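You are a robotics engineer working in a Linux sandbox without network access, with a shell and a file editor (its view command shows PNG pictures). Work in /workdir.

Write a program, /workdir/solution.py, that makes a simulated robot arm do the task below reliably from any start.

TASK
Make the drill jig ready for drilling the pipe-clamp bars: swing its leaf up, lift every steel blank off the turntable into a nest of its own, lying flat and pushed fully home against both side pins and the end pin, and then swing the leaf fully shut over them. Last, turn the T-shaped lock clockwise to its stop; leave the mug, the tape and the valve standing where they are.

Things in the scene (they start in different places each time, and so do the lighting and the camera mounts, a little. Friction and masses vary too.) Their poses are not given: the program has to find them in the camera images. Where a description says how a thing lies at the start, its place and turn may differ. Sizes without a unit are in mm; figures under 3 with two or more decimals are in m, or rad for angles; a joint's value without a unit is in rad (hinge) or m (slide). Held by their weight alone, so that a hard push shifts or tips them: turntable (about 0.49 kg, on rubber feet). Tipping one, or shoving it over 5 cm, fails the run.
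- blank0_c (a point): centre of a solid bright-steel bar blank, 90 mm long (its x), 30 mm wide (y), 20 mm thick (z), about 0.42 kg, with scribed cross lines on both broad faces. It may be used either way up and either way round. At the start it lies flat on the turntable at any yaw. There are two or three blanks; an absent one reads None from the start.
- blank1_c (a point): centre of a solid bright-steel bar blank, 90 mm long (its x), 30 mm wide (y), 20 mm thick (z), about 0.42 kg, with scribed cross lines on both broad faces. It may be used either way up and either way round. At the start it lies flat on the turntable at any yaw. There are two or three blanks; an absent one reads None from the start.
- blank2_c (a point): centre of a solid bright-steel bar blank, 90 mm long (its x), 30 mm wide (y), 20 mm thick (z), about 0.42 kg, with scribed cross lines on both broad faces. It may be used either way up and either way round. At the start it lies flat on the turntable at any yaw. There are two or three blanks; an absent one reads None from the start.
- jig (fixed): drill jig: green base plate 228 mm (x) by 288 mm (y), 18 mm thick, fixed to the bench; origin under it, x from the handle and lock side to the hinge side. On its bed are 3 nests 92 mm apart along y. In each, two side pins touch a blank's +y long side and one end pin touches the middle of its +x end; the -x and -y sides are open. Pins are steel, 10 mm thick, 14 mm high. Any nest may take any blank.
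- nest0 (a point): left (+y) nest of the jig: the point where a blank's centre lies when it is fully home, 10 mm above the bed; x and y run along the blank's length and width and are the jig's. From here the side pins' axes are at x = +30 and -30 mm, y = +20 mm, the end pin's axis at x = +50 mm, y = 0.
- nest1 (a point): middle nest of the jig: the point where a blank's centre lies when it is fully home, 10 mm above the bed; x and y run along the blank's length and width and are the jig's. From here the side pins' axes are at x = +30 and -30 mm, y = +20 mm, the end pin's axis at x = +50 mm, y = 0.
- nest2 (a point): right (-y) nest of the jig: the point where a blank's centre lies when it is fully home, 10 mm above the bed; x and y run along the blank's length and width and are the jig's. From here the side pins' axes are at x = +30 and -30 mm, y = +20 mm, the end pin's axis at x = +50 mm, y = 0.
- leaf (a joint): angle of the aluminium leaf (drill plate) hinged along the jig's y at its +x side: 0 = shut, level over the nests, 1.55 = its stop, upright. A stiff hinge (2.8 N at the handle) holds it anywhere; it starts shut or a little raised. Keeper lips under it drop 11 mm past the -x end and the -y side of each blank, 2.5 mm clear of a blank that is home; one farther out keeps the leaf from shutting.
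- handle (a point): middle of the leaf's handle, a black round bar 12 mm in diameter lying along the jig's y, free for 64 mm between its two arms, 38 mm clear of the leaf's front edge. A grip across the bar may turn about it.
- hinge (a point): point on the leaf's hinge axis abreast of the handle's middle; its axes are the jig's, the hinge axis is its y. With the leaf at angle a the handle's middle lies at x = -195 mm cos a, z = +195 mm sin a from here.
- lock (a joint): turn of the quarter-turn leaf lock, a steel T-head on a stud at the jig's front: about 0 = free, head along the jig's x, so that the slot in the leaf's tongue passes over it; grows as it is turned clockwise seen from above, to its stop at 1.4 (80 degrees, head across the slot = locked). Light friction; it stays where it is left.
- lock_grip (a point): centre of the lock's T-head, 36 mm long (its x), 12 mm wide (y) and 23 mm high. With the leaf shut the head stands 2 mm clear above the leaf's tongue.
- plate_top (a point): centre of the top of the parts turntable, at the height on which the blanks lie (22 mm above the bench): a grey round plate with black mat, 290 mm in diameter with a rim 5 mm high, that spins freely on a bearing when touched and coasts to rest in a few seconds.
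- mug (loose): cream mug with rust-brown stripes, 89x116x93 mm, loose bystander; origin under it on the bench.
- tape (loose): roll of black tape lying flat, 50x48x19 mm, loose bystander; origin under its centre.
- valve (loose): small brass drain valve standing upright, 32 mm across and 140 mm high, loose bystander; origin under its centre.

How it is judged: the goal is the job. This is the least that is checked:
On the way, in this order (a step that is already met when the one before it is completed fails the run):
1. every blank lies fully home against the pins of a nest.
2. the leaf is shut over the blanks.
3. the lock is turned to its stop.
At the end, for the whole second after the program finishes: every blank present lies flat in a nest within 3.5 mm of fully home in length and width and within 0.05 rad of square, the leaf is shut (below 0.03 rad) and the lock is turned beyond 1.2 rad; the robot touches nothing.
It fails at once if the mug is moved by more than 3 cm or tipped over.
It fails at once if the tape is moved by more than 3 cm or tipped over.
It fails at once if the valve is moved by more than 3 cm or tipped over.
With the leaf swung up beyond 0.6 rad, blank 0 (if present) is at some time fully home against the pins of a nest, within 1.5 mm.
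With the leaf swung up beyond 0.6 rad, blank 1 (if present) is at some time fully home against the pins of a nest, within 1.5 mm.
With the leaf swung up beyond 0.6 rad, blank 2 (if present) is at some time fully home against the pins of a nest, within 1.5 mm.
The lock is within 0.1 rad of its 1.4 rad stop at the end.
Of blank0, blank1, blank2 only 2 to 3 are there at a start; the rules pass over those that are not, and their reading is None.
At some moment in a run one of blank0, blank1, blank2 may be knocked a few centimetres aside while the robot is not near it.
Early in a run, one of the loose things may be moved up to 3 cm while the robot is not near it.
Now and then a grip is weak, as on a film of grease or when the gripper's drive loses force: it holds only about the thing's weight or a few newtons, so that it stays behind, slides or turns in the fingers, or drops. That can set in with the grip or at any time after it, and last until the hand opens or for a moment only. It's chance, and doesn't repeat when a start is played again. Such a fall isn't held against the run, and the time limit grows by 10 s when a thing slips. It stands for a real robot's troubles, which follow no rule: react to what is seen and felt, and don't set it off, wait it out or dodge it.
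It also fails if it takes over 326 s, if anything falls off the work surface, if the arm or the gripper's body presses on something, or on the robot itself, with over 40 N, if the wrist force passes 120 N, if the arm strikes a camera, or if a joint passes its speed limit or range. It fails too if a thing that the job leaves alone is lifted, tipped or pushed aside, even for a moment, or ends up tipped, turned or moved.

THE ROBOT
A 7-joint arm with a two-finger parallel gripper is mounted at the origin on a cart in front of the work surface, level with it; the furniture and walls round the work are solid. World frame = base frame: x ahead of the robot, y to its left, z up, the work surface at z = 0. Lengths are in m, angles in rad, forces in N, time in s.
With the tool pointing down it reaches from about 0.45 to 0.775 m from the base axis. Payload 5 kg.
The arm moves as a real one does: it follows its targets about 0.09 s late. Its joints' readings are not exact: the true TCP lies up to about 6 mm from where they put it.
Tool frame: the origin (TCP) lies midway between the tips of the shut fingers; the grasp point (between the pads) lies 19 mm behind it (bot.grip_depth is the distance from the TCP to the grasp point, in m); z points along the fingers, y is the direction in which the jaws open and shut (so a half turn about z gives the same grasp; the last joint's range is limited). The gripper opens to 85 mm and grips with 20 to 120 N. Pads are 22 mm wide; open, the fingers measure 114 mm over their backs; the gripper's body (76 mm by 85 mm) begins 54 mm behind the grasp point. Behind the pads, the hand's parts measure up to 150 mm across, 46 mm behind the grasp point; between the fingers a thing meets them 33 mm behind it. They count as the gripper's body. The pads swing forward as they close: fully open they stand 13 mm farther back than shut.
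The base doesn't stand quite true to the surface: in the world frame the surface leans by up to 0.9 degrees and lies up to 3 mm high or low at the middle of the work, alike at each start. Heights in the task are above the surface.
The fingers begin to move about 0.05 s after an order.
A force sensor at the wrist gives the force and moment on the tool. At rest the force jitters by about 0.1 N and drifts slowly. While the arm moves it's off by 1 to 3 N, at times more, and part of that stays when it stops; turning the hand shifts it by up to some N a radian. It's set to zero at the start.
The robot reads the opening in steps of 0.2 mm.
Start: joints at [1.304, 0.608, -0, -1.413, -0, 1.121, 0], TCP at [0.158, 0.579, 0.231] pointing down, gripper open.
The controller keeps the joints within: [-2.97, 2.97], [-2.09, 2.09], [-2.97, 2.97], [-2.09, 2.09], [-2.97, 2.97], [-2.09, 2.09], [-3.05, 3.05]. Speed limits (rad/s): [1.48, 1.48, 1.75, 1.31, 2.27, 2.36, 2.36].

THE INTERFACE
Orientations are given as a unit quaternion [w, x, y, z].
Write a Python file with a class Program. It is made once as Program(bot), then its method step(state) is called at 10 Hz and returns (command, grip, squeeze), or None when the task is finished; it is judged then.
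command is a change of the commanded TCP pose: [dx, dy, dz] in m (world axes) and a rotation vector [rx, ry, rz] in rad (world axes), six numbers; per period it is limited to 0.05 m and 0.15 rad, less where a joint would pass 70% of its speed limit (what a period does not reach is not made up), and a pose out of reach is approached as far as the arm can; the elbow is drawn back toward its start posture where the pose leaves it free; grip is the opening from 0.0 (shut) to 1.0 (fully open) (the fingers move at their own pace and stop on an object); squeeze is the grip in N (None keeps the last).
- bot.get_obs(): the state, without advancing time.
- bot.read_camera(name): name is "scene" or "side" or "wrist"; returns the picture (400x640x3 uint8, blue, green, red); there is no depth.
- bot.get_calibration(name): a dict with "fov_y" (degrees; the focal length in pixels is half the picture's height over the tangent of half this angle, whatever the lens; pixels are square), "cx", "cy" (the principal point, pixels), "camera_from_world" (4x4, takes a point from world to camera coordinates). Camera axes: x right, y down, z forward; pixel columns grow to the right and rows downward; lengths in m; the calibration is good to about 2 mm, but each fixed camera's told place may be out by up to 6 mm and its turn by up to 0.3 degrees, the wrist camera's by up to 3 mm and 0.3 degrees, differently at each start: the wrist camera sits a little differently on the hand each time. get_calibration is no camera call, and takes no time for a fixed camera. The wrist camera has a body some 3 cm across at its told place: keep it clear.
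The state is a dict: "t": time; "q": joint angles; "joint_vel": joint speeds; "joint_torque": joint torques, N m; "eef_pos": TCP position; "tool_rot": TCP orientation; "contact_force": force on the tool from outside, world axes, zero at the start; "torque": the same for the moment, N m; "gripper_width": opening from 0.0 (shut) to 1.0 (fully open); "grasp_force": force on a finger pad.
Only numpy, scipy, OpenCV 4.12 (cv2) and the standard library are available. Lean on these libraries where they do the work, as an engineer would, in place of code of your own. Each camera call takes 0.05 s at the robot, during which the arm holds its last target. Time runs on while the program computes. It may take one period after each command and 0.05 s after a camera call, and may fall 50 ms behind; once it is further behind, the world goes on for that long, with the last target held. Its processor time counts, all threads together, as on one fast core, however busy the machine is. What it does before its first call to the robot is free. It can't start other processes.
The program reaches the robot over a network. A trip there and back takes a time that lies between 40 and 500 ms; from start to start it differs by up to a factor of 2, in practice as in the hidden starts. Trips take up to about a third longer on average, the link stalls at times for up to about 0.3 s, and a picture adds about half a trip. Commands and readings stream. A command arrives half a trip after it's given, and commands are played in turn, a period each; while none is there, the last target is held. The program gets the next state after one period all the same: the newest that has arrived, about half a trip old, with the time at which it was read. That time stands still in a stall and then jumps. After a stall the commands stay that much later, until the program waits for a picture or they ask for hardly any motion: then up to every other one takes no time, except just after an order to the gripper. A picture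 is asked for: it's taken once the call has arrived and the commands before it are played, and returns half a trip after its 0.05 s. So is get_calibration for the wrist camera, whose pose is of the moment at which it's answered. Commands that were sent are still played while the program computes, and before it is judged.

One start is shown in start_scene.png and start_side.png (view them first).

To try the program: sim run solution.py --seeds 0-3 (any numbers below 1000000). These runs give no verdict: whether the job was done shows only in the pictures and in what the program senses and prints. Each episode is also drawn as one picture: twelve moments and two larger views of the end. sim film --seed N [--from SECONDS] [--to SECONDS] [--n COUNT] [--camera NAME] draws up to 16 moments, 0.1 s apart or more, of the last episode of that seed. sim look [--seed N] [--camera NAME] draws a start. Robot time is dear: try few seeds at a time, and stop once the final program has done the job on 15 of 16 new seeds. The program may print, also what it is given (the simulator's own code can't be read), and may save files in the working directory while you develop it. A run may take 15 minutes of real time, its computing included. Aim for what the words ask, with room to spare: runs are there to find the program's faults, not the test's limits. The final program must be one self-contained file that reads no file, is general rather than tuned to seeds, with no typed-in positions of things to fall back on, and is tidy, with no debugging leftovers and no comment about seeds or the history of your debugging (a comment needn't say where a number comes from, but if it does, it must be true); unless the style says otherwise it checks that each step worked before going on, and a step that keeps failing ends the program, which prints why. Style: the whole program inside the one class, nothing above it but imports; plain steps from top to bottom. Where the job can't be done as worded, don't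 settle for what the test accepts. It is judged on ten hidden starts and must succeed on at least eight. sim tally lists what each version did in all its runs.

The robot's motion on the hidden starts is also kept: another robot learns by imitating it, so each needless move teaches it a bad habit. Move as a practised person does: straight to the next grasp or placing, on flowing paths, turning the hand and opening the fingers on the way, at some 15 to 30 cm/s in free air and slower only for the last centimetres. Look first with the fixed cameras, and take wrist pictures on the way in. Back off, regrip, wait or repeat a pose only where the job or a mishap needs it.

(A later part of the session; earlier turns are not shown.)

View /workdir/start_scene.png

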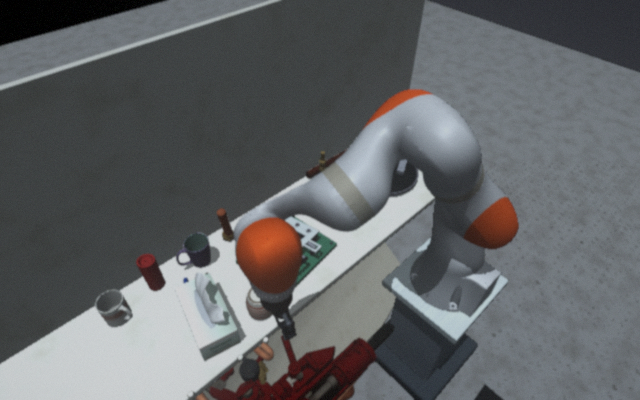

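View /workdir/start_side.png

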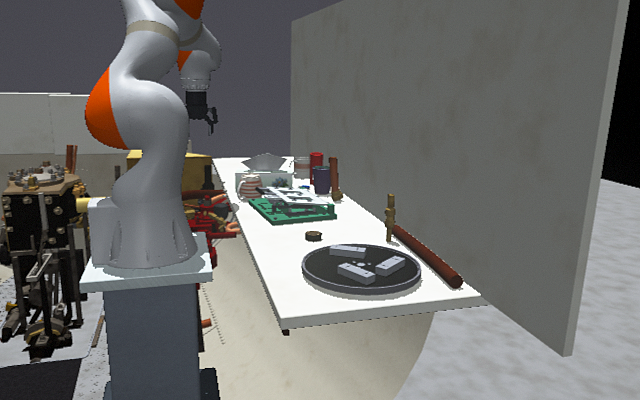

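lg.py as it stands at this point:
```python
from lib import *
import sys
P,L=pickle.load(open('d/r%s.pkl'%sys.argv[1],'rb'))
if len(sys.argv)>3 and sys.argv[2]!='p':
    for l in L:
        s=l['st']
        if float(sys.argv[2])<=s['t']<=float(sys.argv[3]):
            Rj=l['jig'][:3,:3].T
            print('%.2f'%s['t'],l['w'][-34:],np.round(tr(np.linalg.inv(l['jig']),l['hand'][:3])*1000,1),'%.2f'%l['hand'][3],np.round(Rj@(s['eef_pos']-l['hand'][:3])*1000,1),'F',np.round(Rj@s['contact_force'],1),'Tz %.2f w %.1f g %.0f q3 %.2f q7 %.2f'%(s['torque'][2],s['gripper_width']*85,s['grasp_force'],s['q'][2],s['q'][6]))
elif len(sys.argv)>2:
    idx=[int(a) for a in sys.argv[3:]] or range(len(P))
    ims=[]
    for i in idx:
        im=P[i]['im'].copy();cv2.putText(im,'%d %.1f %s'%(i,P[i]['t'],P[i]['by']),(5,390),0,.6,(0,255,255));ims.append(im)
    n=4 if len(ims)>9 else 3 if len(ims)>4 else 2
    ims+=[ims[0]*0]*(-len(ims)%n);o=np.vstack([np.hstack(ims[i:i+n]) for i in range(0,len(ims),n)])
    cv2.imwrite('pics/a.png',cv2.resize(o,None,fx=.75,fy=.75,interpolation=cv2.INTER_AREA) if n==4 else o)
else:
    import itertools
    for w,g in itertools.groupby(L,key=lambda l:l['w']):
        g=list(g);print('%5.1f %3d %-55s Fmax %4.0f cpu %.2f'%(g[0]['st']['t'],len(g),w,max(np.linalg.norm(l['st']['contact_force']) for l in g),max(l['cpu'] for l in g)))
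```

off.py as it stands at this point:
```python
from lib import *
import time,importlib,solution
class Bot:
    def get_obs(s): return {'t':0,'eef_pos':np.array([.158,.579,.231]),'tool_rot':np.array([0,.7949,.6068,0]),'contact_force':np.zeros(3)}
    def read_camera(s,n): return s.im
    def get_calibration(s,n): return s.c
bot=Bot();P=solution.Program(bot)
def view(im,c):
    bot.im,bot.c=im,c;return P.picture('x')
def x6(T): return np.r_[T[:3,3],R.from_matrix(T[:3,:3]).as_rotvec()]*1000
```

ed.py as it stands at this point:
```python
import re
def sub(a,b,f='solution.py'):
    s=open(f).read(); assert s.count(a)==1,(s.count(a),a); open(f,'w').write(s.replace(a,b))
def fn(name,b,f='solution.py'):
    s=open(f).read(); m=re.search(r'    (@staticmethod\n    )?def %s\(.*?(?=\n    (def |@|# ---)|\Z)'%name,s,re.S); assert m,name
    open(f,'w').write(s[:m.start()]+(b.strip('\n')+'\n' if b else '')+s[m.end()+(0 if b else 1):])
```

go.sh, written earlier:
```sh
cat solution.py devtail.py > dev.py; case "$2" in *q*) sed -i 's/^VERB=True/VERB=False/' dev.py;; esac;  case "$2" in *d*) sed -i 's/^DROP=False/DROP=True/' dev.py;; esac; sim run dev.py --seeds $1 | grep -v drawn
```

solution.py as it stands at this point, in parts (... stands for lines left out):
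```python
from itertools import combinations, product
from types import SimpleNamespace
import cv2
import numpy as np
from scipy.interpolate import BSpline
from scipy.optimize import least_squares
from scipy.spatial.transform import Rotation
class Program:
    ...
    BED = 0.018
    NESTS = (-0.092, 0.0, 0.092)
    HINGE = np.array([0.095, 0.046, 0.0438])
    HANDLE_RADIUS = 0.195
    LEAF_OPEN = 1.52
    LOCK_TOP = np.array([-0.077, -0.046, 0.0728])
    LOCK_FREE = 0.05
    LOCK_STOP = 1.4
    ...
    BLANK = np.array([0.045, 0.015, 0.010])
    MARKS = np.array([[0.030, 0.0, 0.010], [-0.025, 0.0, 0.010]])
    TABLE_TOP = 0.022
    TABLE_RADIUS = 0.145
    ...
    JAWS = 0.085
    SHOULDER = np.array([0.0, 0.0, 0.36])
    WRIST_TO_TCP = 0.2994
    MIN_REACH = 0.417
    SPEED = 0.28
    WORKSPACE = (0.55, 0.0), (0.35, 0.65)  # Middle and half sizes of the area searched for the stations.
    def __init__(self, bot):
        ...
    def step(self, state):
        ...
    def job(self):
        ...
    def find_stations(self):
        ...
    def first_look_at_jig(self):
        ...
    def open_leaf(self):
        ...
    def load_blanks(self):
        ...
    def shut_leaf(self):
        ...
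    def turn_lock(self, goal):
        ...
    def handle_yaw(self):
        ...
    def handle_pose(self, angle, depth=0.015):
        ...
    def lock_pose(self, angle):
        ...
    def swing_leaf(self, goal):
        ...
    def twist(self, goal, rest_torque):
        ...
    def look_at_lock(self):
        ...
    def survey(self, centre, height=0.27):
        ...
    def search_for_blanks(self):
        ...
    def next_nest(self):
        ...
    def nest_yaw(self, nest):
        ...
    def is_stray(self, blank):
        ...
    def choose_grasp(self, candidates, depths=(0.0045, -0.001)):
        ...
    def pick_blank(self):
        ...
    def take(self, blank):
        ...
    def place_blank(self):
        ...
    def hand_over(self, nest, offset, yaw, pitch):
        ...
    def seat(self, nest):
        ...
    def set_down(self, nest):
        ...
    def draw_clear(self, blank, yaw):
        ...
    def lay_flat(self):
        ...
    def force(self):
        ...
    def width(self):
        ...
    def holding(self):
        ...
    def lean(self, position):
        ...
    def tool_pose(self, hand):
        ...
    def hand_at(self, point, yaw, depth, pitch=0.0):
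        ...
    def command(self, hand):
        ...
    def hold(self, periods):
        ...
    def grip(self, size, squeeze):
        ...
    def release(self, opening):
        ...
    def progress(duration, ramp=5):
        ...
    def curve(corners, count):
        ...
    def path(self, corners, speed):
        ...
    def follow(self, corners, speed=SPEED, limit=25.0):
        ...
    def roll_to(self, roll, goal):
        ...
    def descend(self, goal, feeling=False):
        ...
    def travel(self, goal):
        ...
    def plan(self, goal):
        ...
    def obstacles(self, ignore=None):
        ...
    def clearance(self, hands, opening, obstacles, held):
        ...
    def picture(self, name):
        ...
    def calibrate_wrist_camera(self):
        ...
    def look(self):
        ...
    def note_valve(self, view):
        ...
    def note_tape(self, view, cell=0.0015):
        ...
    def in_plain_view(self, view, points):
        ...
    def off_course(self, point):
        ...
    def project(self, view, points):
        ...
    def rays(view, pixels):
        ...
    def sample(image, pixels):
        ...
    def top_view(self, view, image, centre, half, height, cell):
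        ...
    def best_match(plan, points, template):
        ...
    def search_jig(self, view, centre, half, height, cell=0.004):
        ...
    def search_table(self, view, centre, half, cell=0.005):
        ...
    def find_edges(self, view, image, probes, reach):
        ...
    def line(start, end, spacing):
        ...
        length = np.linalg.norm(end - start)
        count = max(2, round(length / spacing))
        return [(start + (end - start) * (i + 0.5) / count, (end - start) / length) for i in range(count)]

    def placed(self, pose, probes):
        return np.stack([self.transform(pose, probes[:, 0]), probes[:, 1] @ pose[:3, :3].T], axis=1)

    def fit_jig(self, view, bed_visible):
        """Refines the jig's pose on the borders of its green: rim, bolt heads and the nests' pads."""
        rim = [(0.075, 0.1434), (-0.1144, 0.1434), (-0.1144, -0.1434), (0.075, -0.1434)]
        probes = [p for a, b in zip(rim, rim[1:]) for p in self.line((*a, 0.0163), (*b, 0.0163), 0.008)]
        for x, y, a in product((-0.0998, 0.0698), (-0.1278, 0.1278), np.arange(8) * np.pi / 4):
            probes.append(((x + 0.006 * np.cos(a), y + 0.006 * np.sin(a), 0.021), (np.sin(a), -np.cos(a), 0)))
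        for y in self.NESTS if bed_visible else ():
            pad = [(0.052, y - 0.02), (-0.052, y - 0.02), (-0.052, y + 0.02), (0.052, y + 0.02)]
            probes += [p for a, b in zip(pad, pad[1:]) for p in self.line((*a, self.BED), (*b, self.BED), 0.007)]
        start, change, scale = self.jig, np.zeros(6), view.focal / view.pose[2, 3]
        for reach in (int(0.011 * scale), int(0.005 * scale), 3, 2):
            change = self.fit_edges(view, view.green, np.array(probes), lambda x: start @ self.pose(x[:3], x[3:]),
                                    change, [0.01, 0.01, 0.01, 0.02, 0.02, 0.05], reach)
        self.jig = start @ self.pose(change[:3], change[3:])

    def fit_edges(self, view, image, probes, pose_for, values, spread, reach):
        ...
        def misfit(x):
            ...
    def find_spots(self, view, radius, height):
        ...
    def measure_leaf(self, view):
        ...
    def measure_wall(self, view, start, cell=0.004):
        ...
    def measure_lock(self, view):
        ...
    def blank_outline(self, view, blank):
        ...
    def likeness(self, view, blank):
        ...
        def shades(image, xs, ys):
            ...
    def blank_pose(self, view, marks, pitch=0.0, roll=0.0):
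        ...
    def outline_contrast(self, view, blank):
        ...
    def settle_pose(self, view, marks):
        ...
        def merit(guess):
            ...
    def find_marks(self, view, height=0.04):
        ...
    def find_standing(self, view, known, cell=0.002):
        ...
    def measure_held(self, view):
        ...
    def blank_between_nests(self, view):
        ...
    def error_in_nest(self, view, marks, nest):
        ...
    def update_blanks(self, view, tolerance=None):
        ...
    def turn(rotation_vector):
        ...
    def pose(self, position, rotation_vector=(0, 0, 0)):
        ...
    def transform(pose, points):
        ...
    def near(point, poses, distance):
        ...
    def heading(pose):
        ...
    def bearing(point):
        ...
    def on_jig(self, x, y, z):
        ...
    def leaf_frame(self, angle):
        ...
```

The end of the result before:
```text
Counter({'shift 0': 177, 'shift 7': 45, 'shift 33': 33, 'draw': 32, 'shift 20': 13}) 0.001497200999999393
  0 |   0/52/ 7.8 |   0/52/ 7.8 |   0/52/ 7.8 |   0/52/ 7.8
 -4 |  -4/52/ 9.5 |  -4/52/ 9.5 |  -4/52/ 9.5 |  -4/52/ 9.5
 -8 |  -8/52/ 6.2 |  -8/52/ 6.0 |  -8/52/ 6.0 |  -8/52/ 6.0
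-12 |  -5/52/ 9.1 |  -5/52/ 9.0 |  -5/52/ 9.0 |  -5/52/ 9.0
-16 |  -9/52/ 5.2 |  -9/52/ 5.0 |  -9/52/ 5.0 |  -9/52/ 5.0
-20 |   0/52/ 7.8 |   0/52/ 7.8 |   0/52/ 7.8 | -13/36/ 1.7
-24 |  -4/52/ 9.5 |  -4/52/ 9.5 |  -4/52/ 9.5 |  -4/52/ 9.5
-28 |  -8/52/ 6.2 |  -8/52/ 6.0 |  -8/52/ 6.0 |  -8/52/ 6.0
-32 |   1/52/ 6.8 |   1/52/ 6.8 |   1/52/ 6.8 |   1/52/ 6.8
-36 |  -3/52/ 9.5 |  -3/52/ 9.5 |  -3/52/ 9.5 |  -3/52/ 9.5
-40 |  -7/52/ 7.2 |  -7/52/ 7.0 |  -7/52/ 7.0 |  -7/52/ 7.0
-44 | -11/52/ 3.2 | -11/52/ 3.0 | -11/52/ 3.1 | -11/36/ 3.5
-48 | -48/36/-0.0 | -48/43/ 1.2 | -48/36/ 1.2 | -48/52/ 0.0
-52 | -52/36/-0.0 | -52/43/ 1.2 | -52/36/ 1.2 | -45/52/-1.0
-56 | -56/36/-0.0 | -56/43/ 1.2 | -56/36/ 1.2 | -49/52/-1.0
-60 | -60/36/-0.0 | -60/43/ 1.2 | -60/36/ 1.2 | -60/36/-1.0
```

```bash
cd /workdir && awk 'length>120{print FNR": "length}' solution.py; sim run solution.py --seeds 36-43 | grep -v drawn
```

```text
seed 36: ran (47.96 s, 0.67 s of it while the program computed)
  peaks (forces smoothed over 0.04 s; joint_speed as a share of its limit): {'wrist_N': 39.09, 'joint_speed': 0.55}
  printed:
    Done: 2 blanks home, leaf shut and locked.
seed 37: ran (45.13 s, 0.53 s of it while the program computed)
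  peaks (forces smoothed over 0.04 s; joint_speed as a share of its limit): {'wrist_N': 28.5, 'joint_speed': 0.54}
  printed:
    Done: 2 blanks home, leaf shut and locked.
seed 38: ran (64.56 s, 0.66 s of it while the program computed)
  peaks (forces smoothed over 0.04 s; joint_speed as a share of its limit): {'wrist_N': 58.68, 'joint_speed': 0.53}
  printed:
    The blank slipped out of the fingers; looking for it.
    The blank slipped out of the fingers; looking for it.
    Done: 3 blanks home, leaf shut and locked.
seed 39: ran (47.52 s, 0.7 s of it while the program computed)
  peaks (forces smoothed over 0.04 s; joint_speed as a share of its limit): {'wrist_N': 23.36, 'joint_speed': 0.56}
  printed:
    Done: 2 blanks home, leaf shut and locked.
seed 40: ran (57.18 s, 0.85 s of it while the program computed)
  peaks (forces smoothed over 0.04 s; joint_speed as a share of its limit): {'wrist_N': 49.67, 'joint_speed': 0.51}
  printed:
    A blank is not where it was; looking for it.
    Done: 2 blanks home, leaf shut and locked.
seed 41: ran (54.97 s, 1.01 s of it while the program computed)
  peaks (forces smoothed over 0.04 s; joint_speed as a share of its limit): {'wrist_N': 55.56, 'joint_speed': 0.53}
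  printed:
    Done: 3 blanks home, leaf shut and locked.
seed 42: ran (70.32 s, 1.33 s of it while the program computed)
  peaks (forces smoothed over 0.04 s; joint_speed as a share of its limit): {'wrist_N': 53.93, 'joint_speed': 0.53}
  printed:
    A blank has left its nest; putting it back.
    Done: 3 blanks home, leaf shut and locked.
seed 43: ran (146.42 s, 1.73 s of it while the program computed)
  peaks (forces smoothed over 0.04 s; joint_speed as a share of its limit): {'wrist_N': 49.12, 'joint_speed': 0.54}
  printed:
    The blank is not square in the fingers; setting it down.
    The blank is not home yet; taking it again.
    The blank is not home yet; taking it again.
    The blank is not home yet; taking it again.
    The blank is not home yet; taking it again.
    The blank is not home yet; taking it again.
    The blank is not home yet; taking it again.
    The blank is not home yet; taking it again.
    The blank is not home yet; taking it again.
    The blank is not home yet; taking it again.
    Done: 3 blanks home, leaf shut and locked.
8 run
```

```bash
cd /workdir && sim film --seed 43 --from 14 --to 74 --n 16 --camera wrist; sh go.sh 43
```

View /workdir/pics/part_12_43.png

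```text
picture: /workdir/pics/part_12_43.png
seed 43: ran (154.85 s, 2.53 s of it while the program computed)
  peaks (forces smoothed over 0.04 s; joint_speed as a share of its limit): {'wrist_N': 50.26, 'joint_speed': 0.54}
  printed:
       4.2 leaf 0.402 (thought 0.000)
       9.7 leaf 1.510 (thought 1.520)
       17.4 held True [ 0.  -0.  -4.5] [-0.6  0.1 -4.4]
       20.4 nest 0 err 0.22
       27.6 held True [ 0.  -0.  -4.5] [-0.2  0.2 -4.5]
       30.5 nest 0 err 0.20
       30.5 nest 1 err 0.23
       37.6 held True [ 0.   0.  -4.5] [ 0.   0.3 -4.5]
       40.6 nest 1 err 4.55
       40.6 nest 2 err 0.30
       40.6 nest 0 err 0.29
       41.9 nest 1 err 4.99
       41.9 nest 0 err 0.53
       41.9 nest 2 err 0.64
    The blank slipped out of the fingers; looking for it.
       48.8 nest 0 err 0.34
       48.8 nest 1 err 5.02
       48.8 nest 2 err 0.55
       50.2 nest 1 err 5.32
       50.2 nest 0 err 0.75
       50.2 nest 2 err 0.89
       55.4 held True [ 0.   0.  -4.5] [-0.4  0.1 -4.6]
       58.5 nest 0 err 0.18
       58.5 nest 1 err 3.54
       58.5 nest 2 err 0.33
    The blank is not home yet; taking it again.
       59.6 nest 1 err 3.92
       59.6 nest 0 err 0.39
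       59.6 nest 2 err 0.70
       64.4 held True [-0.   0.  -4.5] [-0.6  0.1 -4.4]
       67.6 nest 0 err 0.17
       67.6 nest 1 err 3.52
       67.6 nest 2 err 0.32
    The blank is not home yet; taking it again.
       68.7 nest 0 err 0.41
       68.7 nest 1 err 3.78
       68.7 nest 2 err 0.66
       73.6 held True [-0.   0.  -4.5] [-0.6  0.1 -4.4]
       76.7 nest 0 err 0.18
       76.7 nest 1 err 3.53
       76.7 nest 2 err 0.37
    The blank is not home yet; taking it again.
       77.7 nest 0 err 0.39
       77.7 nest 1 err 3.79
       77.7 nest 2 err 0.69
    The blank slipped out of the fingers; looking for it.
       84.1 nest 0 err 0.47
       84.1 nest 1 err 11.77
       84.1 nest 2 err 0.59
       85.3 nest 1 err 12.04
       85.3 nest 0 err 0.36
       85.3 nest 2 err 0.65
       90.4 held True [-0.  -0.  -4.5] [-0.3  0.1 -5. ]
       93.4 nest 0 err 0.14
       93.4 nest 1 err 3.62
       93.4 nest 2 err 0.32
    The blank is not home yet; taking it again.
       94.4 nest 0 err 0.38
       94.4 nest 1 err 3.94
       94.4 nest 2 err 0.70
       99.5 held True [ 0.   0.  -4.5] [-0.5  0.1 -4.7]
       102.5 nest 0 err 0.07
       102.5 nest 1 err 3.32
       102.5 nest 2 err 0.34
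    The blank is not home yet; taking it again.
       103.8 nest 1 err 3.63
       103.8 nest 0 err 0.34
       103.8 nest 2 err 0.76
       108.9 held True [ 0.  -0.  -4.5] [-0.5  0.1 -4.8]
       111.9 nest 0 err 0.12
       111.9 nest 1 err 3.64
       111.9 nest 2 err 0.31
    The blank is not home yet; taking it again.
       112.9 nest 1 err 3.93
       112.9 nest 0 err 0.46
       112.9 nest 2 err 0.73
       117.9 held True [-0.  -0.  -4.5] [-0.6  0.1 -4.5]
       120.9 nest 0 err 0.10
       120.9 nest 1 err 3.60
       120.9 nest 2 err 0.27
    The blank is not home yet; taking it again.
       122.0 nest 1 err 3.87
       122.0 nest 0 err 0.36
       122.0 nest 2 err 0.77
       127.1 held True [ 0.   0.  -4.5] [-0.5  0.1 -4.5]
       130.3 nest 0 err 0.14
       130.3 nest 1 err 3.41
       130.3 nest 2 err 0.31
    The blank is not home yet; taking it again.
       131.5 nest 1 err 3.71
       131.5 nest 0 err 0.33
       131.5 nest 2 err 0.66
       136.5 held True [-0.   0.  -4.5] [-0.5  0.1 -4.7]
       139.3 nest 0 err 0.19
       139.3 nest 2 err 0.26
       139.3 nest 1 err 0.27
       141.5 leaf 1.510 (thought 1.510)
       141.5 nest 1 err 0.39
       141.5 nest 2 err 0.62
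       141.5 nest 0 err 0.39
       141.5 lock 0.030
       148.3 leaf -0.002 (thought 0.005)
       148.3 lock 0.000
       153.2 lock 1.400
    Done: 3 blanks home, leaf shut and locked.
    log 69968
1 run
```

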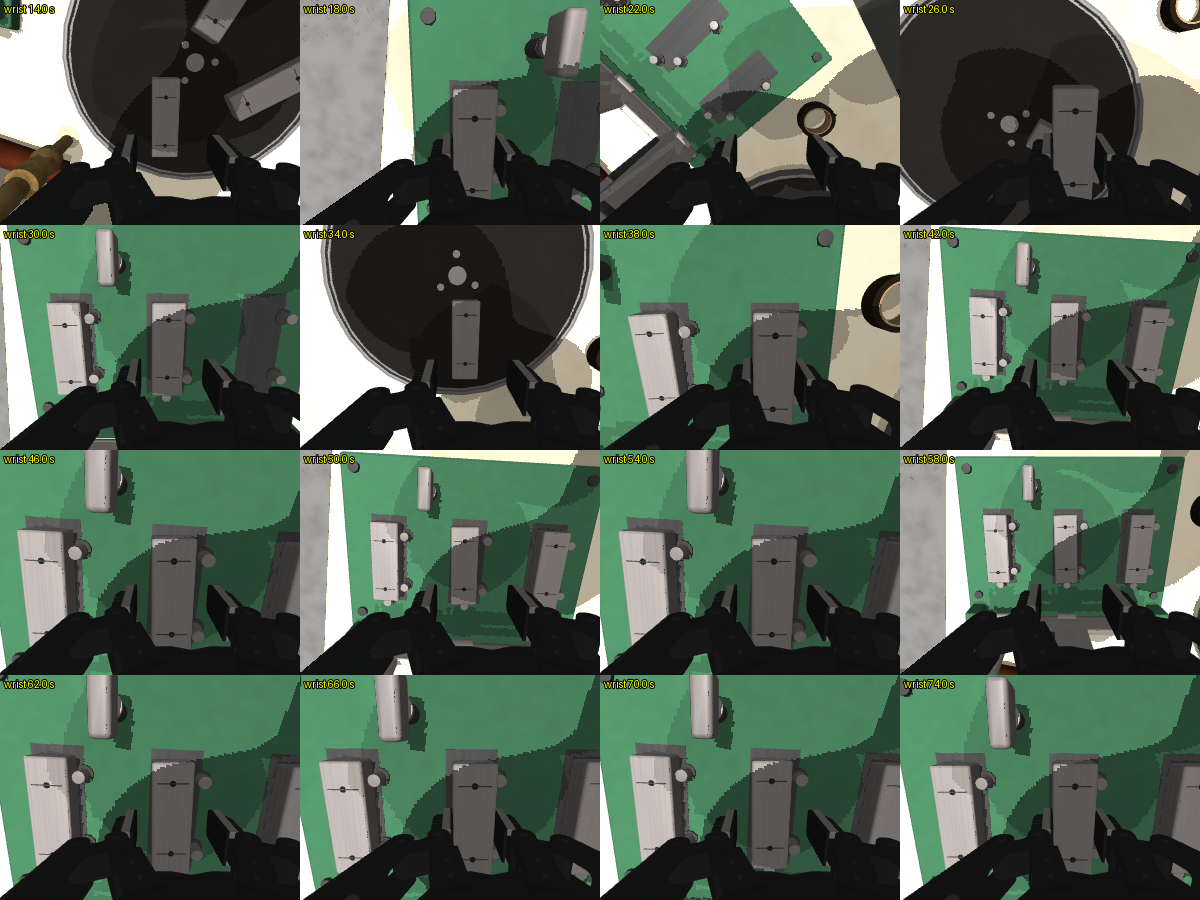

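```bash
cd /workdir && python3 lg.py 69968 63.3 67 | cut -c1-140; echo; python3 lg.py 69968 27.5 29.8 | cut -c1-140; python3 lg.py 69968 p 13 18 19 21
```

View /workdir/pics/a.png

```text
63.33 d_blanks/pick_blank/descend/follow [ 0.3 -2.9 23.5] -2.98 [-0.   0.   0.7] F [-0.3 -0.1  0.2] Tz 0.01 w 52.0 g 0 q3 0.00 q7 2.47
63.42 load_blanks/pick_blank/grip/hold [ 0.3 -2.9 23.5] -2.98 [-0.   0.   0.3] F [-0.6 -0.1 -0. ] Tz -0.01 w 52.0 g 0 q3 0.00 q7 2.47
63.52 load_blanks/pick_blank/grip/hold [ 0.3 -2.9 23.5] -2.98 [-0.  0.  0.] F [-0.4  0.2  0.6] Tz 0.01 w 52.0 g 0 q3 0.00 q7 2.47
63.62 load_blanks/pick_blank/grip/hold [ 0.3 -2.9 23.5] -2.98 [-0. -0.  0.] F [-0.6  0.  -0.1] Tz 0.01 w 41.2 g 0 q3 0.00 q7 2.47
63.73 load_blanks/pick_blank/grip/hold [ 0.3 -2.9 23.5] -2.98 [ 0.  -0.   0.1] F [-1.5  1.   9.7] Tz 0.01 w 29.2 g 30 q3 0.00 q7 2.47
63.83 d_blanks/place_blank/travel/follow [ 0.3 -2.9 25.5] -2.98 [ 0.1 -0.1 -1.8] F [-1.6  0.7  7. ] Tz 0.02 w 29.2 g 30 q3 0.00 q7 2.47
63.92 d_blanks/place_blank/travel/follow [ 0.2 -2.8 31.6] -2.98 [ 0.1 -0.1 -7.9] F [-1.2  0.4  4.3] Tz 0.01 w 29.2 g 30 q3 0.00 q7 2.47
64.03 d_blanks/place_blank/travel/follow [-0.1 -2.8 39. ] -2.98 [  0.3   0.  -14.4] F [-0.7  0.3 -3.3] Tz 0.00 w 29.2 g 30 q3 0.00 q7 2.47
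64.12 d_blanks/place_blank/travel/follow [-1.8 -3.3 42.5] -3.00 [  1.9   0.6 -16.2] F [-0.5 -0.3 -4.6] Tz 0.00 w 29.2 g 30 q3 0.00 q7 2.47
64.22 d_blanks/place_blank/travel/follow [-3.6 -3.9 42.5] -3.01 [  3.6   1.2 -10.3] F [-0.6  0.2 -4.2] Tz 0.00 w 29.2 g 30 q3 0.00 q7 2.47
64.33 d_blanks/place_blank/travel/follow [-4.  -4.  42.5] -3.02 [ 3.5  1.1 -3.5] F [ 0.1 -0.1 -2.7] Tz -0.01 w 29.2 g 30 q3 -0.00 q7 2.47
64.42 load_blanks/place_blank/look/hold [-4.  -4.  42.5] -3.02 [ 2.1  0.7 -0.6] F [-0.2  0.3 -2.7] Tz 0.02 w 29.2 g 30 q3 -0.00 q7 2.48
64.44 oad_blanks/place_blank/seat/follow [-4.1 -2.9 35. ] -3.01 [ 1.8  0.6 -0. ] F [-0.4 -0.1 -3. ] Tz 0.01 w 29.2 g 30 q3 -0.00 q7 2.48
64.92 oad_blanks/place_blank/seat/follow [-3.9 -3.1 33.9] -3.01 [-0.3  0.3  1.4] F [-0.6 -0.4 -3.3] Tz -0.00 w 29.2 g 30 q3 -0.01 q7 2.49
65.03 oad_blanks/place_blank/seat/follow [-3.7 -3.3 31.9] -3.01 [-0.4  0.5  3.2] F [-0.6 -0.1 -3. ] Tz -0.00 w 29.2 g 30 q3 -0.01 q7 2.49
65.12 oad_blanks/place_blank/seat/follow [-3.6 -3.4 29.5] -3.01 [-0.3  0.4  4.7] F [-0.8 -0.3 -3.1] Tz -0.02 w 29.2 g 30 q3 -0.01 q7 2.49
65.22 oad_blanks/place_blank/seat/follow [-3.4 -3.2 27.2] -3.01 [-0.3 -0.1  5.4] F [-0.7 -0.1 -3.1] Tz -0.01 w 29.2 g 30 q3 -0.01 q7 2.49
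65.33 oad_blanks/place_blank/seat/follow [-2.4 -2.2 25.4] -3.01 [-1.2 -1.2  5. ] F [-0.5  0.3 -2.9] Tz 0.01 w 29.2 g 30 q3 -0.01 q7 2.49
65.42 oad_blanks/place_blank/seat/follow [-1.1 -0.8 24.7] -3.01 [-2.4 -2.4  3.3] F [-0.4 -0.4 -4. ] Tz 0.02 w 29.2 g 30 q3 -0.01 q7 2.49
65.53 oad_blanks/place_blank/seat/follow [-0.3 -0.  24.6] -3.01 [-2.5 -2.5  1.5] F [-0.8 -0.3 -3.6] Tz -0.02 w 29.2 g 30 q3 -0.01 q7 2.49
65.62 oad_blanks/place_blank/seat/follow [-0.   0.2 24.6] -3.01 [-1.7 -1.6  0.5] F [-0.5  0.1 -3.4] Tz 0.00 w 29.2 g 30 q3 -0.01 q7 2.49
65.72 load_blanks/place_blank/seat [-0.   0.2 24.6] -3.01 [-0.6 -0.5  0.1] F [-0.2 -0.2 -3.8] Tz 0.00 w 29.2 g 30 q3 -0.01 q7 2.50
65.83 load_blanks/place_blank/seat [ 0.4  0.5 24.6] -3.01 [-0.5 -0.5  0. ] F [-0.6 -3.1 -3.6] Tz -0.08 w 29.2 g 30 q3 -0.01 q7 2.50
65.92 load_blanks/place_blank/seat [ 0.7  0.7 24.6] -3.01 [-0.8 -0.7  0.1] F [-1.  -3.2 -3.1] Tz -0.08 w 29.2 g 30 q3 -0.01 q7 2.50
66.03 load_blanks/place_blank/seat [ 1.   0.8 24.6] -3.01 [-0.9 -0.8  0. ] F [-3.8 -5.6 -2.8] Tz -0.11 w 29.2 g 30 q3 -0.01 q7 2.50
66.12 load_blanks/place_blank/seat [ 0.2  0.1 24.2] -3.01 [0.  0.  0.4] F [-6.7 -7.9 -2.2] Tz -0.09 w 29.2 g 30 q3 -0.01 q7 2.50
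66.22 load_blanks/place_blank/seat/hold [ 0.2  0.1 24.2] -3.01 [0.1 0.1 0.4] F [-8.7 -8.8 -1.6] Tz -0.10 w 29.2 g 30 q3 -0.01 q7 2.50
66.33 ad_blanks/place_blank/release/hold [ 0.2  0.1 24.2] -3.01 [-0.1 -0.2  0.2] F [-4.1 -4.  -1.9] Tz -0.07 w 29.2 g 30 q3 -0.01 q7 2.50
66.42 ad_blanks/place_blank/release/hold [ 0.2  0.1 24.2] -3.01 [-0.2 -0.2  0. ] F [-3.  -3.3 -2.5] Tz -0.10 w 29.2 g 30 q3 -0.01 q7 2.50
66.53 load_blanks/place_blank/follow [ 0.2  0.3 27.7] -3.01 [ 0.  -0.3 -3.4] F [-0.8  0.   0.2] Tz 0.01 w 39.8 g 0 q3 -0.00 q7 2.50
66.62 load_blanks/place_blank/follow [ 0.4  0.9 40.2] -3.01 [ -0.1  -0.8 -15.8] F [-0.4 -0.  -0.5] Tz -0.01 w 45.9 g 0 q3 -0.00 q7 2.50
66.72 load_blanks/place_blank/follow [ 1.2  1.7 61.7] -3.01 [ -1.   -1.5 -35.3] F [-1.1 -0.4 -1.7] Tz -0.00 w 45.9 g 0 q3 -0.00 q7 2.50
66.83 load_blanks/place_blank/follow [ 3.   2.  86.7] -3.01 [ -2.7  -1.3 -51.6] F [-0.5  0.5 -2.9] Tz -0.02 w 45.9 g 0 q3 -0.00 q7 2.50
66.92 load_blanks/place_blank/follow [  5.9   1.7 111.2] -3.01 [ -4.9  -0.4 -58.5] F [-0.4 -0.2 -1.8] Tz -0.01 w 45.9 g 0 q3 -0.00 q7 2.50

27.52 load_blanks/place_blank/look/hold [-4.  -4.  42.5] -3.02 [-0.2  0.3  2.4] F [-0.9 -0.  -3.9] Tz 0.00 w 29.0 g 33 q3 -0.29 q7 2.24
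27.63 oad_blanks/place_blank/seat/follow [-4.6 -3.7 42.4] -3.02 [-0.1  0.1  0.8] F [-0.6 -0.2 -3.4] Tz -0.03 w 29.0 g 33 q3 -0.28 q7 2.25
27.94 oad_blanks/place_blank/seat/follow [-4.4 -3.7 41. ] -3.02 [-0.2 -0.1  1.7] F [-0.7 -0.3 -2.9] Tz 0.01 w 29.0 g 33 q3 -0.26 q7 2.26
28.04 oad_blanks/place_blank/seat/follow [-4.1 -3.6 38.7] -3.02 [-0.5 -0.2  3.7] F [-0.5 -0.2 -2.9] Tz -0.01 w 29.0 g 33 q3 -0.26 q7 2.26
28.13 oad_blanks/place_blank/seat/follow [-3.7 -3.4 36. ] -3.01 [-0.7 -0.3  5.5] F [-0.7 -0.2 -2.5] Tz 0.00 w 29.0 g 33 q3 -0.25 q7 2.27
28.23 oad_blanks/place_blank/seat/follow [-3.5 -3.3 33.3] -3.01 [-0.7 -0.3  6.4] F [-0.6 -0.1 -3.2] Tz 0.00 w 29.0 g 33 q3 -0.24 q7 2.28
28.34 oad_blanks/place_blank/seat/follow [-3.3 -3.3 30.6] -3.01 [-0.5 -0.2  6.3] F [-0.6 -0.2 -3. ] Tz -0.01 w 29.0 g 33 q3 -0.23 q7 2.29
28.44 oad_blanks/place_blank/seat/follow [-3.2 -3.2 27.9] -3.01 [-0.4 -0.2  6.4] F [-0.7  0.2 -3.6] Tz 0.00 w 29.0 g 33 q3 -0.22 q7 2.29
28.55 oad_blanks/place_blank/seat/follow [-2.3 -2.4 25.6] -3.01 [-1.  -0.9  5.8] F [-0.4  0.3 -3.4] Tz 0.02 w 29.0 g 33 q3 -0.21 q7 2.30
28.64 oad_blanks/place_blank/seat/follow [-0.9 -0.9 24.6] -3.01 [-2.3 -2.3  4.3] F [-0.4 -0.6 -3.4] Tz 0.01 w 29.0 g 33 q3 -0.20 q7 2.30
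28.74 oad_blanks/place_blank/seat/follow [ 0.1  0.1 24.4] -3.01 [-2.7 -2.7  2. ] F [-0.7 -0.2 -3.6] Tz 0.00 w 29.0 g 33 q3 -0.20 q7 2.31
28.84 oad_blanks/place_blank/seat/follow [ 0.4  0.3 24.4] -3.01 [-1.8 -1.7  0.5] F [-0.6 -0.1 -3.5] Tz -0.01 w 29.0 g 33 q3 -0.19 q7 2.32
28.94 load_blanks/place_blank/seat [ 0.4  0.3 24.4] -3.01 [-0.6 -0.6  0.1] F [-1.  -4.  -3.5] Tz 0.01 w 29.0 g 33 q3 -0.18 q7 2.33
29.04 load_blanks/place_blank/seat [-0.1 -0.2 24.1] -3.01 [0.  0.  0.4] F [-7.4 -7.1 -1.8] Tz 0.05 w 29.0 g 33 q3 -0.18 q7 2.34
29.14 load_blanks/place_blank/seat/hold [-0.1 -0.2 24.1] -3.01 [-0.  -0.   0.4] F [-7.7 -7.3 -1.3] Tz 0.06 w 29.0 g 33 q3 -0.17 q7 2.34
29.24 ad_blanks/place_blank/release/hold [-0.1 -0.2 24.1] -3.01 [-0.1 -0.1  0.2] F [-3.5 -3.  -2.5] Tz 0.02 w 29.0 g 33 q3 -0.16 q7 2.35
29.34 ad_blanks/place_blank/release/hold [-0.1 -0.2 24.1] -3.01 [-0.1 -0.2  0. ] F [-2.9 -2.7 -2.6] Tz 0.01 w 29.0 g 33 q3 -0.16 q7 2.35
29.44 load_blanks/place_blank/follow [-0.1 -0.2 27.5] -3.01 [ 0.1 -0.1 -3.4] F [-0.4 -0.2 -0.1] Tz -0.02 w 41.0 g 0 q3 -0.15 q7 2.36
29.54 load_blanks/place_blank/follow [ 0.  -0.  40.1] -3.01 [ -0.1  -0.2 -15.8] F [-0.8 -0.5 -0.8] Tz -0.01 w 45.9 g 0 q3 -0.15 q7 2.36
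29.64 load_blanks/place_blank/follow [ 0.8  0.1 61.7] -3.01 [ -0.9  -0.3 -35. ] F [-0.2 -0.1 -2.2] Tz -0.01 w 45.9 g 0 q3 -0.14 q7 2.37
29.74 load_blanks/place_blank/follow [ 2.6  0.2 86.7] -3.01 [ -2.7  -0.3 -50.6] F [-2.  -0.1 -3.1] Tz 0.00 w 45.9 g 0 q3 -0.14 q7 2.37
```

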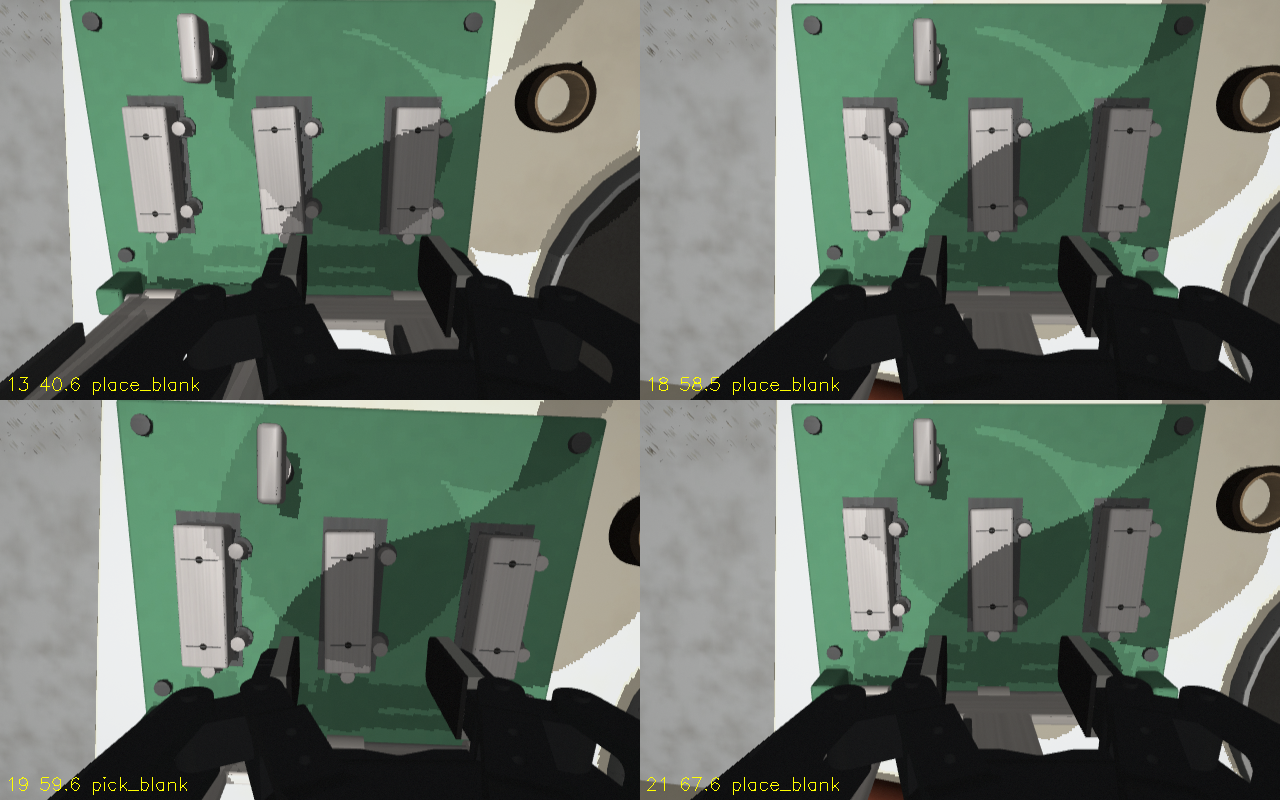

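```bash
cd /workdir && cat > t21.py <<'EOF'
from off import *
import sys
for f in sorted(glob.glob('d/r*.pkl')):
    PP,L=pickle.load(open(f,'rb'));o=[]
    if PP[0]['name']!='wrist' or len(PP)<6: continue
    Q=solution.Program(bot);st=L[0]['st'];Q.position=np.array(st['eef_pos']);Q.hand=PP[0]['hand'];bot.im,bot.c=PP[0]['im'],PP[0]['c'];Q.calibrate_wrist_camera()
    Q.count=3
    for i,p in enumerate(PP):
        if p.get('table') is None or p['by'] not in('place_blank','pick_blank','survey','shut_leaf') or p['leaf']<1.2: continue
        bot.im,bot.c=p['im'],p['c'];v=Q.picture('w');tool=v.pose@np.linalg.inv(Q.told_mount);v.pose=tool@Q.mount;v.from_world=np.linalg.inv(v.pose)
        Q.up=p['up'];Q.jig=p['jig'];Q.table=p['table'];Q.hand=np.r_[tool[:3,3],p['hand'][3:]];Q.held=p['held']
        if p['held'] is None:
            if p['by'] in('place_blank','shut_leaf'): Q.fit_jig(v,True)
            Q.update_blanks(v,.001 if p['by']=='place_blank' else .004 if p['by']=='shut_leaf' else None);continue
        Q.loose=[b for b in Q.loose if not Q.near(PP[i-1]['hand'][:3],[b],.04)]
        Q.fit_jig(v,True);nxt=[q for q in PP[i+1:] if q['by']!='place_blank']
        if not nxt: continue
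        ref=nxt[0]['jig'];n=np.argmin([np.linalg.norm(Q.on_jig(0,y,0)[:2]-Q.hand[:2]) for y in Q.NESTS]);c=[0,Q.NESTS[n],.028]
        e=tr(np.linalg.inv(ref),Q.on_jig(*c))-c
        o.append('%s%3.0f'%(np.round(e*1000,1),(Q.heading(Q.jig)-Q.heading(ref))*1000))
    print(f[3:8],*o)
EOF
python3 t21.py
```

```text
02232 [ 0.7 -0.2  0.4]  1 [ 0.6 -0.1  0.3] -0 [ 0.8 -0.2  0.4]  1 [ 0.5 -0.2  0.1]  1
08920 [ 0.6 -0.5  0.1] -1 [ 0.3 -0.2 -0.6] -2 [ 0.5 -0.5  0.1] -0
30368 [0.2 0.3 0.1] -1 [ 0.2 -0.1  0.1]  0 [ 0.2 -0.3  0.2]  1 [ 0.1 -0.3  0.2]  1
37056 [ 0.9 -0.6  0.6] -0 [ 0.8 -0.8  0.6] -0 [ 0.8 -0.9  0.6]  0 [ 0.6 -0.2  0. ] -1 [ 0.1 -0.9 -0.3] -1 [ 0.3 -0.4 -0.4] -0
40928 [ 0.8 -0.5  0.5] -0 [ 0.3 -0.3  0.1] -1 [ 0.  -0.5 -0.1] -0 [ 0.  -0.6  0.2]  0 [-0.5 -0.7  7.5]  4 [ 0.1 -0.5  0.2] -1
50944 [ 0.7 -0.1  0.5]  1 [0.7 0.3 0.2] -0 [0.6 0.5 0.2] -0 [0.7 0.4 0.5]  1
61392 [ 1.1 -0.2  0.1]  0 [0.7 0.1 0.1]  0 [0.7 0.3 0.2]  1 [0.5 0.3 0.2] -0
69968 [ 1.1 -0.8  0.8]  1 [ 0.9 -0.4  0.1] -1 [ 0.5 -0.3 -0.5] -0 [ 0.2 -0.8  7.3]  2 [ 0.2 -0.9  7.3]  3 [ 0.1 -0.9  7.3]  2 [ 0.2 -0.8  7.3]  3 [ 0.1 -0.9  7.3]  3 [ 0.1 -0.9  7.3]  3 [ 0.1 -0.9  7.3]  2 [ 0.1 -0.9  7.3]  2 [ 0.6 -0.7  0.2] -1
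73856 [ 1.2 -0.5  0.3]  1 [ 0.9 -0.1  0.1] -0 [ 1.1 -0.3  0.3]  0
76376 [1.2 0.  0.4] -0 [1.  0.2 0. ] -1 [ 0.8  0.4 -0.2] -1
80064 [0.8 0.2 0.2]  0 [0.8 0.1 0.1]  0
90096 [ 0.3 -0.3  0.4]  1 [ 0.3 -0.   0.2]  0 [0.4 0.  0.4]  1 [0.1 0.1 0.4]  0
90097 [ 1.  -0.3  0.1]  1 [ 0.9 -0.1  0. ]  0
90102 [ 0.9 -0.4  0.5] -0 [ 0.5 -0.5  0.2] -1 [ 0.4 -0.8  0. ]  2
90103 [ 0.9 -0.6  0.7]  1 [ 0.5 -0.5  0.1]  0 [ 0.1 -0.3 -0.1] -1
90104 [ 0.6 -0.   0.5] -1 [0.5 0.2 0.1] -1
90111 [ 0.8 -0.2  0.5]  0 [ 0.7 -0.2  0.2]  0
90112 [0.5 0.1 0.1] -1 [ 0.1 -0.5  5.6]  2 [-0.1 -0.6  5.8]  3 [-0.1 -0.8  5.7]  3
90118 [0.5 0.1 0.3]  0 [0.5 0.  0.1]  1
93552 [1.  0.  0.2]  1 [0.8 0.1 0.2]  0 [0.8 0.2 0.3]  0 [0.7 0.3 0.2] -1
```

```bash
cd /workdir && cat > e24.py <<'EOF'
from ed import *
sub('''        start, change, scale = self.jig, np.zeros(6), view.focal / view.pose[2, 3]
''','''        probes = np.array(probes)
        probes = probes[~self.hidden_by_blanks(view, self.transform(self.jig, probes[:, 0]))]
        start, change, scale = self.jig, np.zeros(6), view.focal / view.pose[2, 3]
''')
sub('view.green, np.array(probes), lambda x: start','view.green, probes, lambda x: start')
sub('''    def fit_jig(self''','''    def hidden_by_blanks(self, view, points):
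        """Which points lie behind a known blank, or so near its outline that they could be taken for it."""
        blanks = self.loose + list(self.seated.values())
        if self.held is not None:
            blanks.append(self.tool_pose(self.hand) @ self.held)
        corners = np.array(list(product((-1, 1), repeat=3))) * (self.BLANK + [0.002, 0.002, 0])
        mask = np.zeros(view.green.shape, np.float32)
        for blank in blanks:
            pixels = self.project(view, self.transform(blank, corners))
            cv2.fillConvexPoly(mask, cv2.convexHull(np.clip(pixels, -3000, 3000).astype(np.int32)), 1)
        return self.sample(mask, self.project(view, points)) > 0

    def fit_jig(self''')
EOF
python3 e24.py; python3 t21.py
```

```text
02232 [ 0.7 -0.3  0.3]  1 [ 0.6 -0.1  0.3] -0 [ 0.8 -0.4  0.2]  1 [ 0.5 -0.2  0.2]  0
08920 [ 0.6 -0.5  0.1] -1 [ 0.3 -0.2 -0.5] -2 [ 0.5 -0.5  0.1] -0
30368 [0.2 0.3 0.1] -1 [ 0.2 -0.1  0.1]  0 [ 0.2 -0.3  0.2]  1 [ 0.1 -0.3  0.3]  1
37056 [ 0.9 -0.6  0.6] -0 [ 0.8 -1.   0.5] -0 [ 0.8 -1.   0.5]  0 [ 0.6 -0.3  0. ] -1 [ 0.1 -0.9 -0.3] -1 [ 0.3 -0.5 -0.4] -1
40928 [ 0.8 -0.6  0.4] -0 [ 0.3 -0.3  0.1] -1 [ 0.  -0.4 -0.2]  0 [ 0.  -0.7  0.2] -0 [ 0.3 -0.3  0.1] -1 [ 0.1 -0.6  0.2] -1
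50944 [ 0.7 -0.1  0.5]  1 [ 0.7  0.2 -0. ] -0 [0.6 0.5 0.2] -0 [0.7 0.4 0.4]  1
61392 [ 1.1 -0.3 -0. ]  0 [0.7 0.1 0.1]  0 [0.7 0.3 0.2]  1 [0.5 0.3 0.2] -0
69968 [ 1.1 -0.9  0.6]  0 [ 0.9 -0.5  0.1] -1 [ 0.5 -0.3 -0.5] -1 [ 0.9 -0.6  0.1] -1 [ 0.9 -0.7  0.2] -1 [ 0.8 -0.7  0.1] -1 [ 0.9 -0.6  0.2] -1 [ 0.8 -0.7  0.2] -1 [ 0.8 -0.7  0.2] -1 [ 0.8 -0.7  0.1] -1 [ 0.8 -0.7  0.1] -1 [ 0.6 -0.8  0.2] -1
73856 [ 1.1 -0.6  0.2]  0 [ 0.9 -0.1  0.1] -0 [ 1.1 -0.4  0.1]  0
76376 [ 1.2 -0.   0.4] -0 [1.  0.2 0. ] -1 [ 0.8  0.3 -0.2] -1
80064 [0.8 0.  0. ] -0 [0.8 0.1 0.1]  0
90096 [ 0.3 -0.3  0.4]  1 [ 0.3 -0.   0.2]  0 [0.4 0.  0.4]  1 [0.1 0.2 0.3]  0
90097 [ 0.9 -0.4  0.1]  1 [ 0.9 -0.1  0. ]  0
90102 [ 0.9 -0.5  0.4] -0 [ 0.5 -0.5  0.2] -1 [ 0.4 -0.8  0. ]  2
90103 [ 0.9 -0.7  0.7]  0 [ 0.5 -0.5  0.1]  0 [ 0.1 -0.3 -0.1] -1
90104 [ 0.6 -0.1  0.5] -1 [0.5 0.2 0.1] -1
90111 [ 0.8 -0.3  0.4] -0 [ 0.7 -0.2  0.2]  0
90112 [0.5 0.1 0.1] -1 [ 0.7 -0.2  0.3] -0 [ 0.6 -0.4  0.3]  0 [ 0.5 -0.4  0.4] -0
90118 [ 0.5 -0.   0.2] -0 [ 0.5 -0.   0.1]  1
93552 [ 1.  -0.1 -0. ]  1 [0.8 0.1 0.2]  0 [0.9 0.2 0.1]  0 [0.7 0.3 0.2] -1
```

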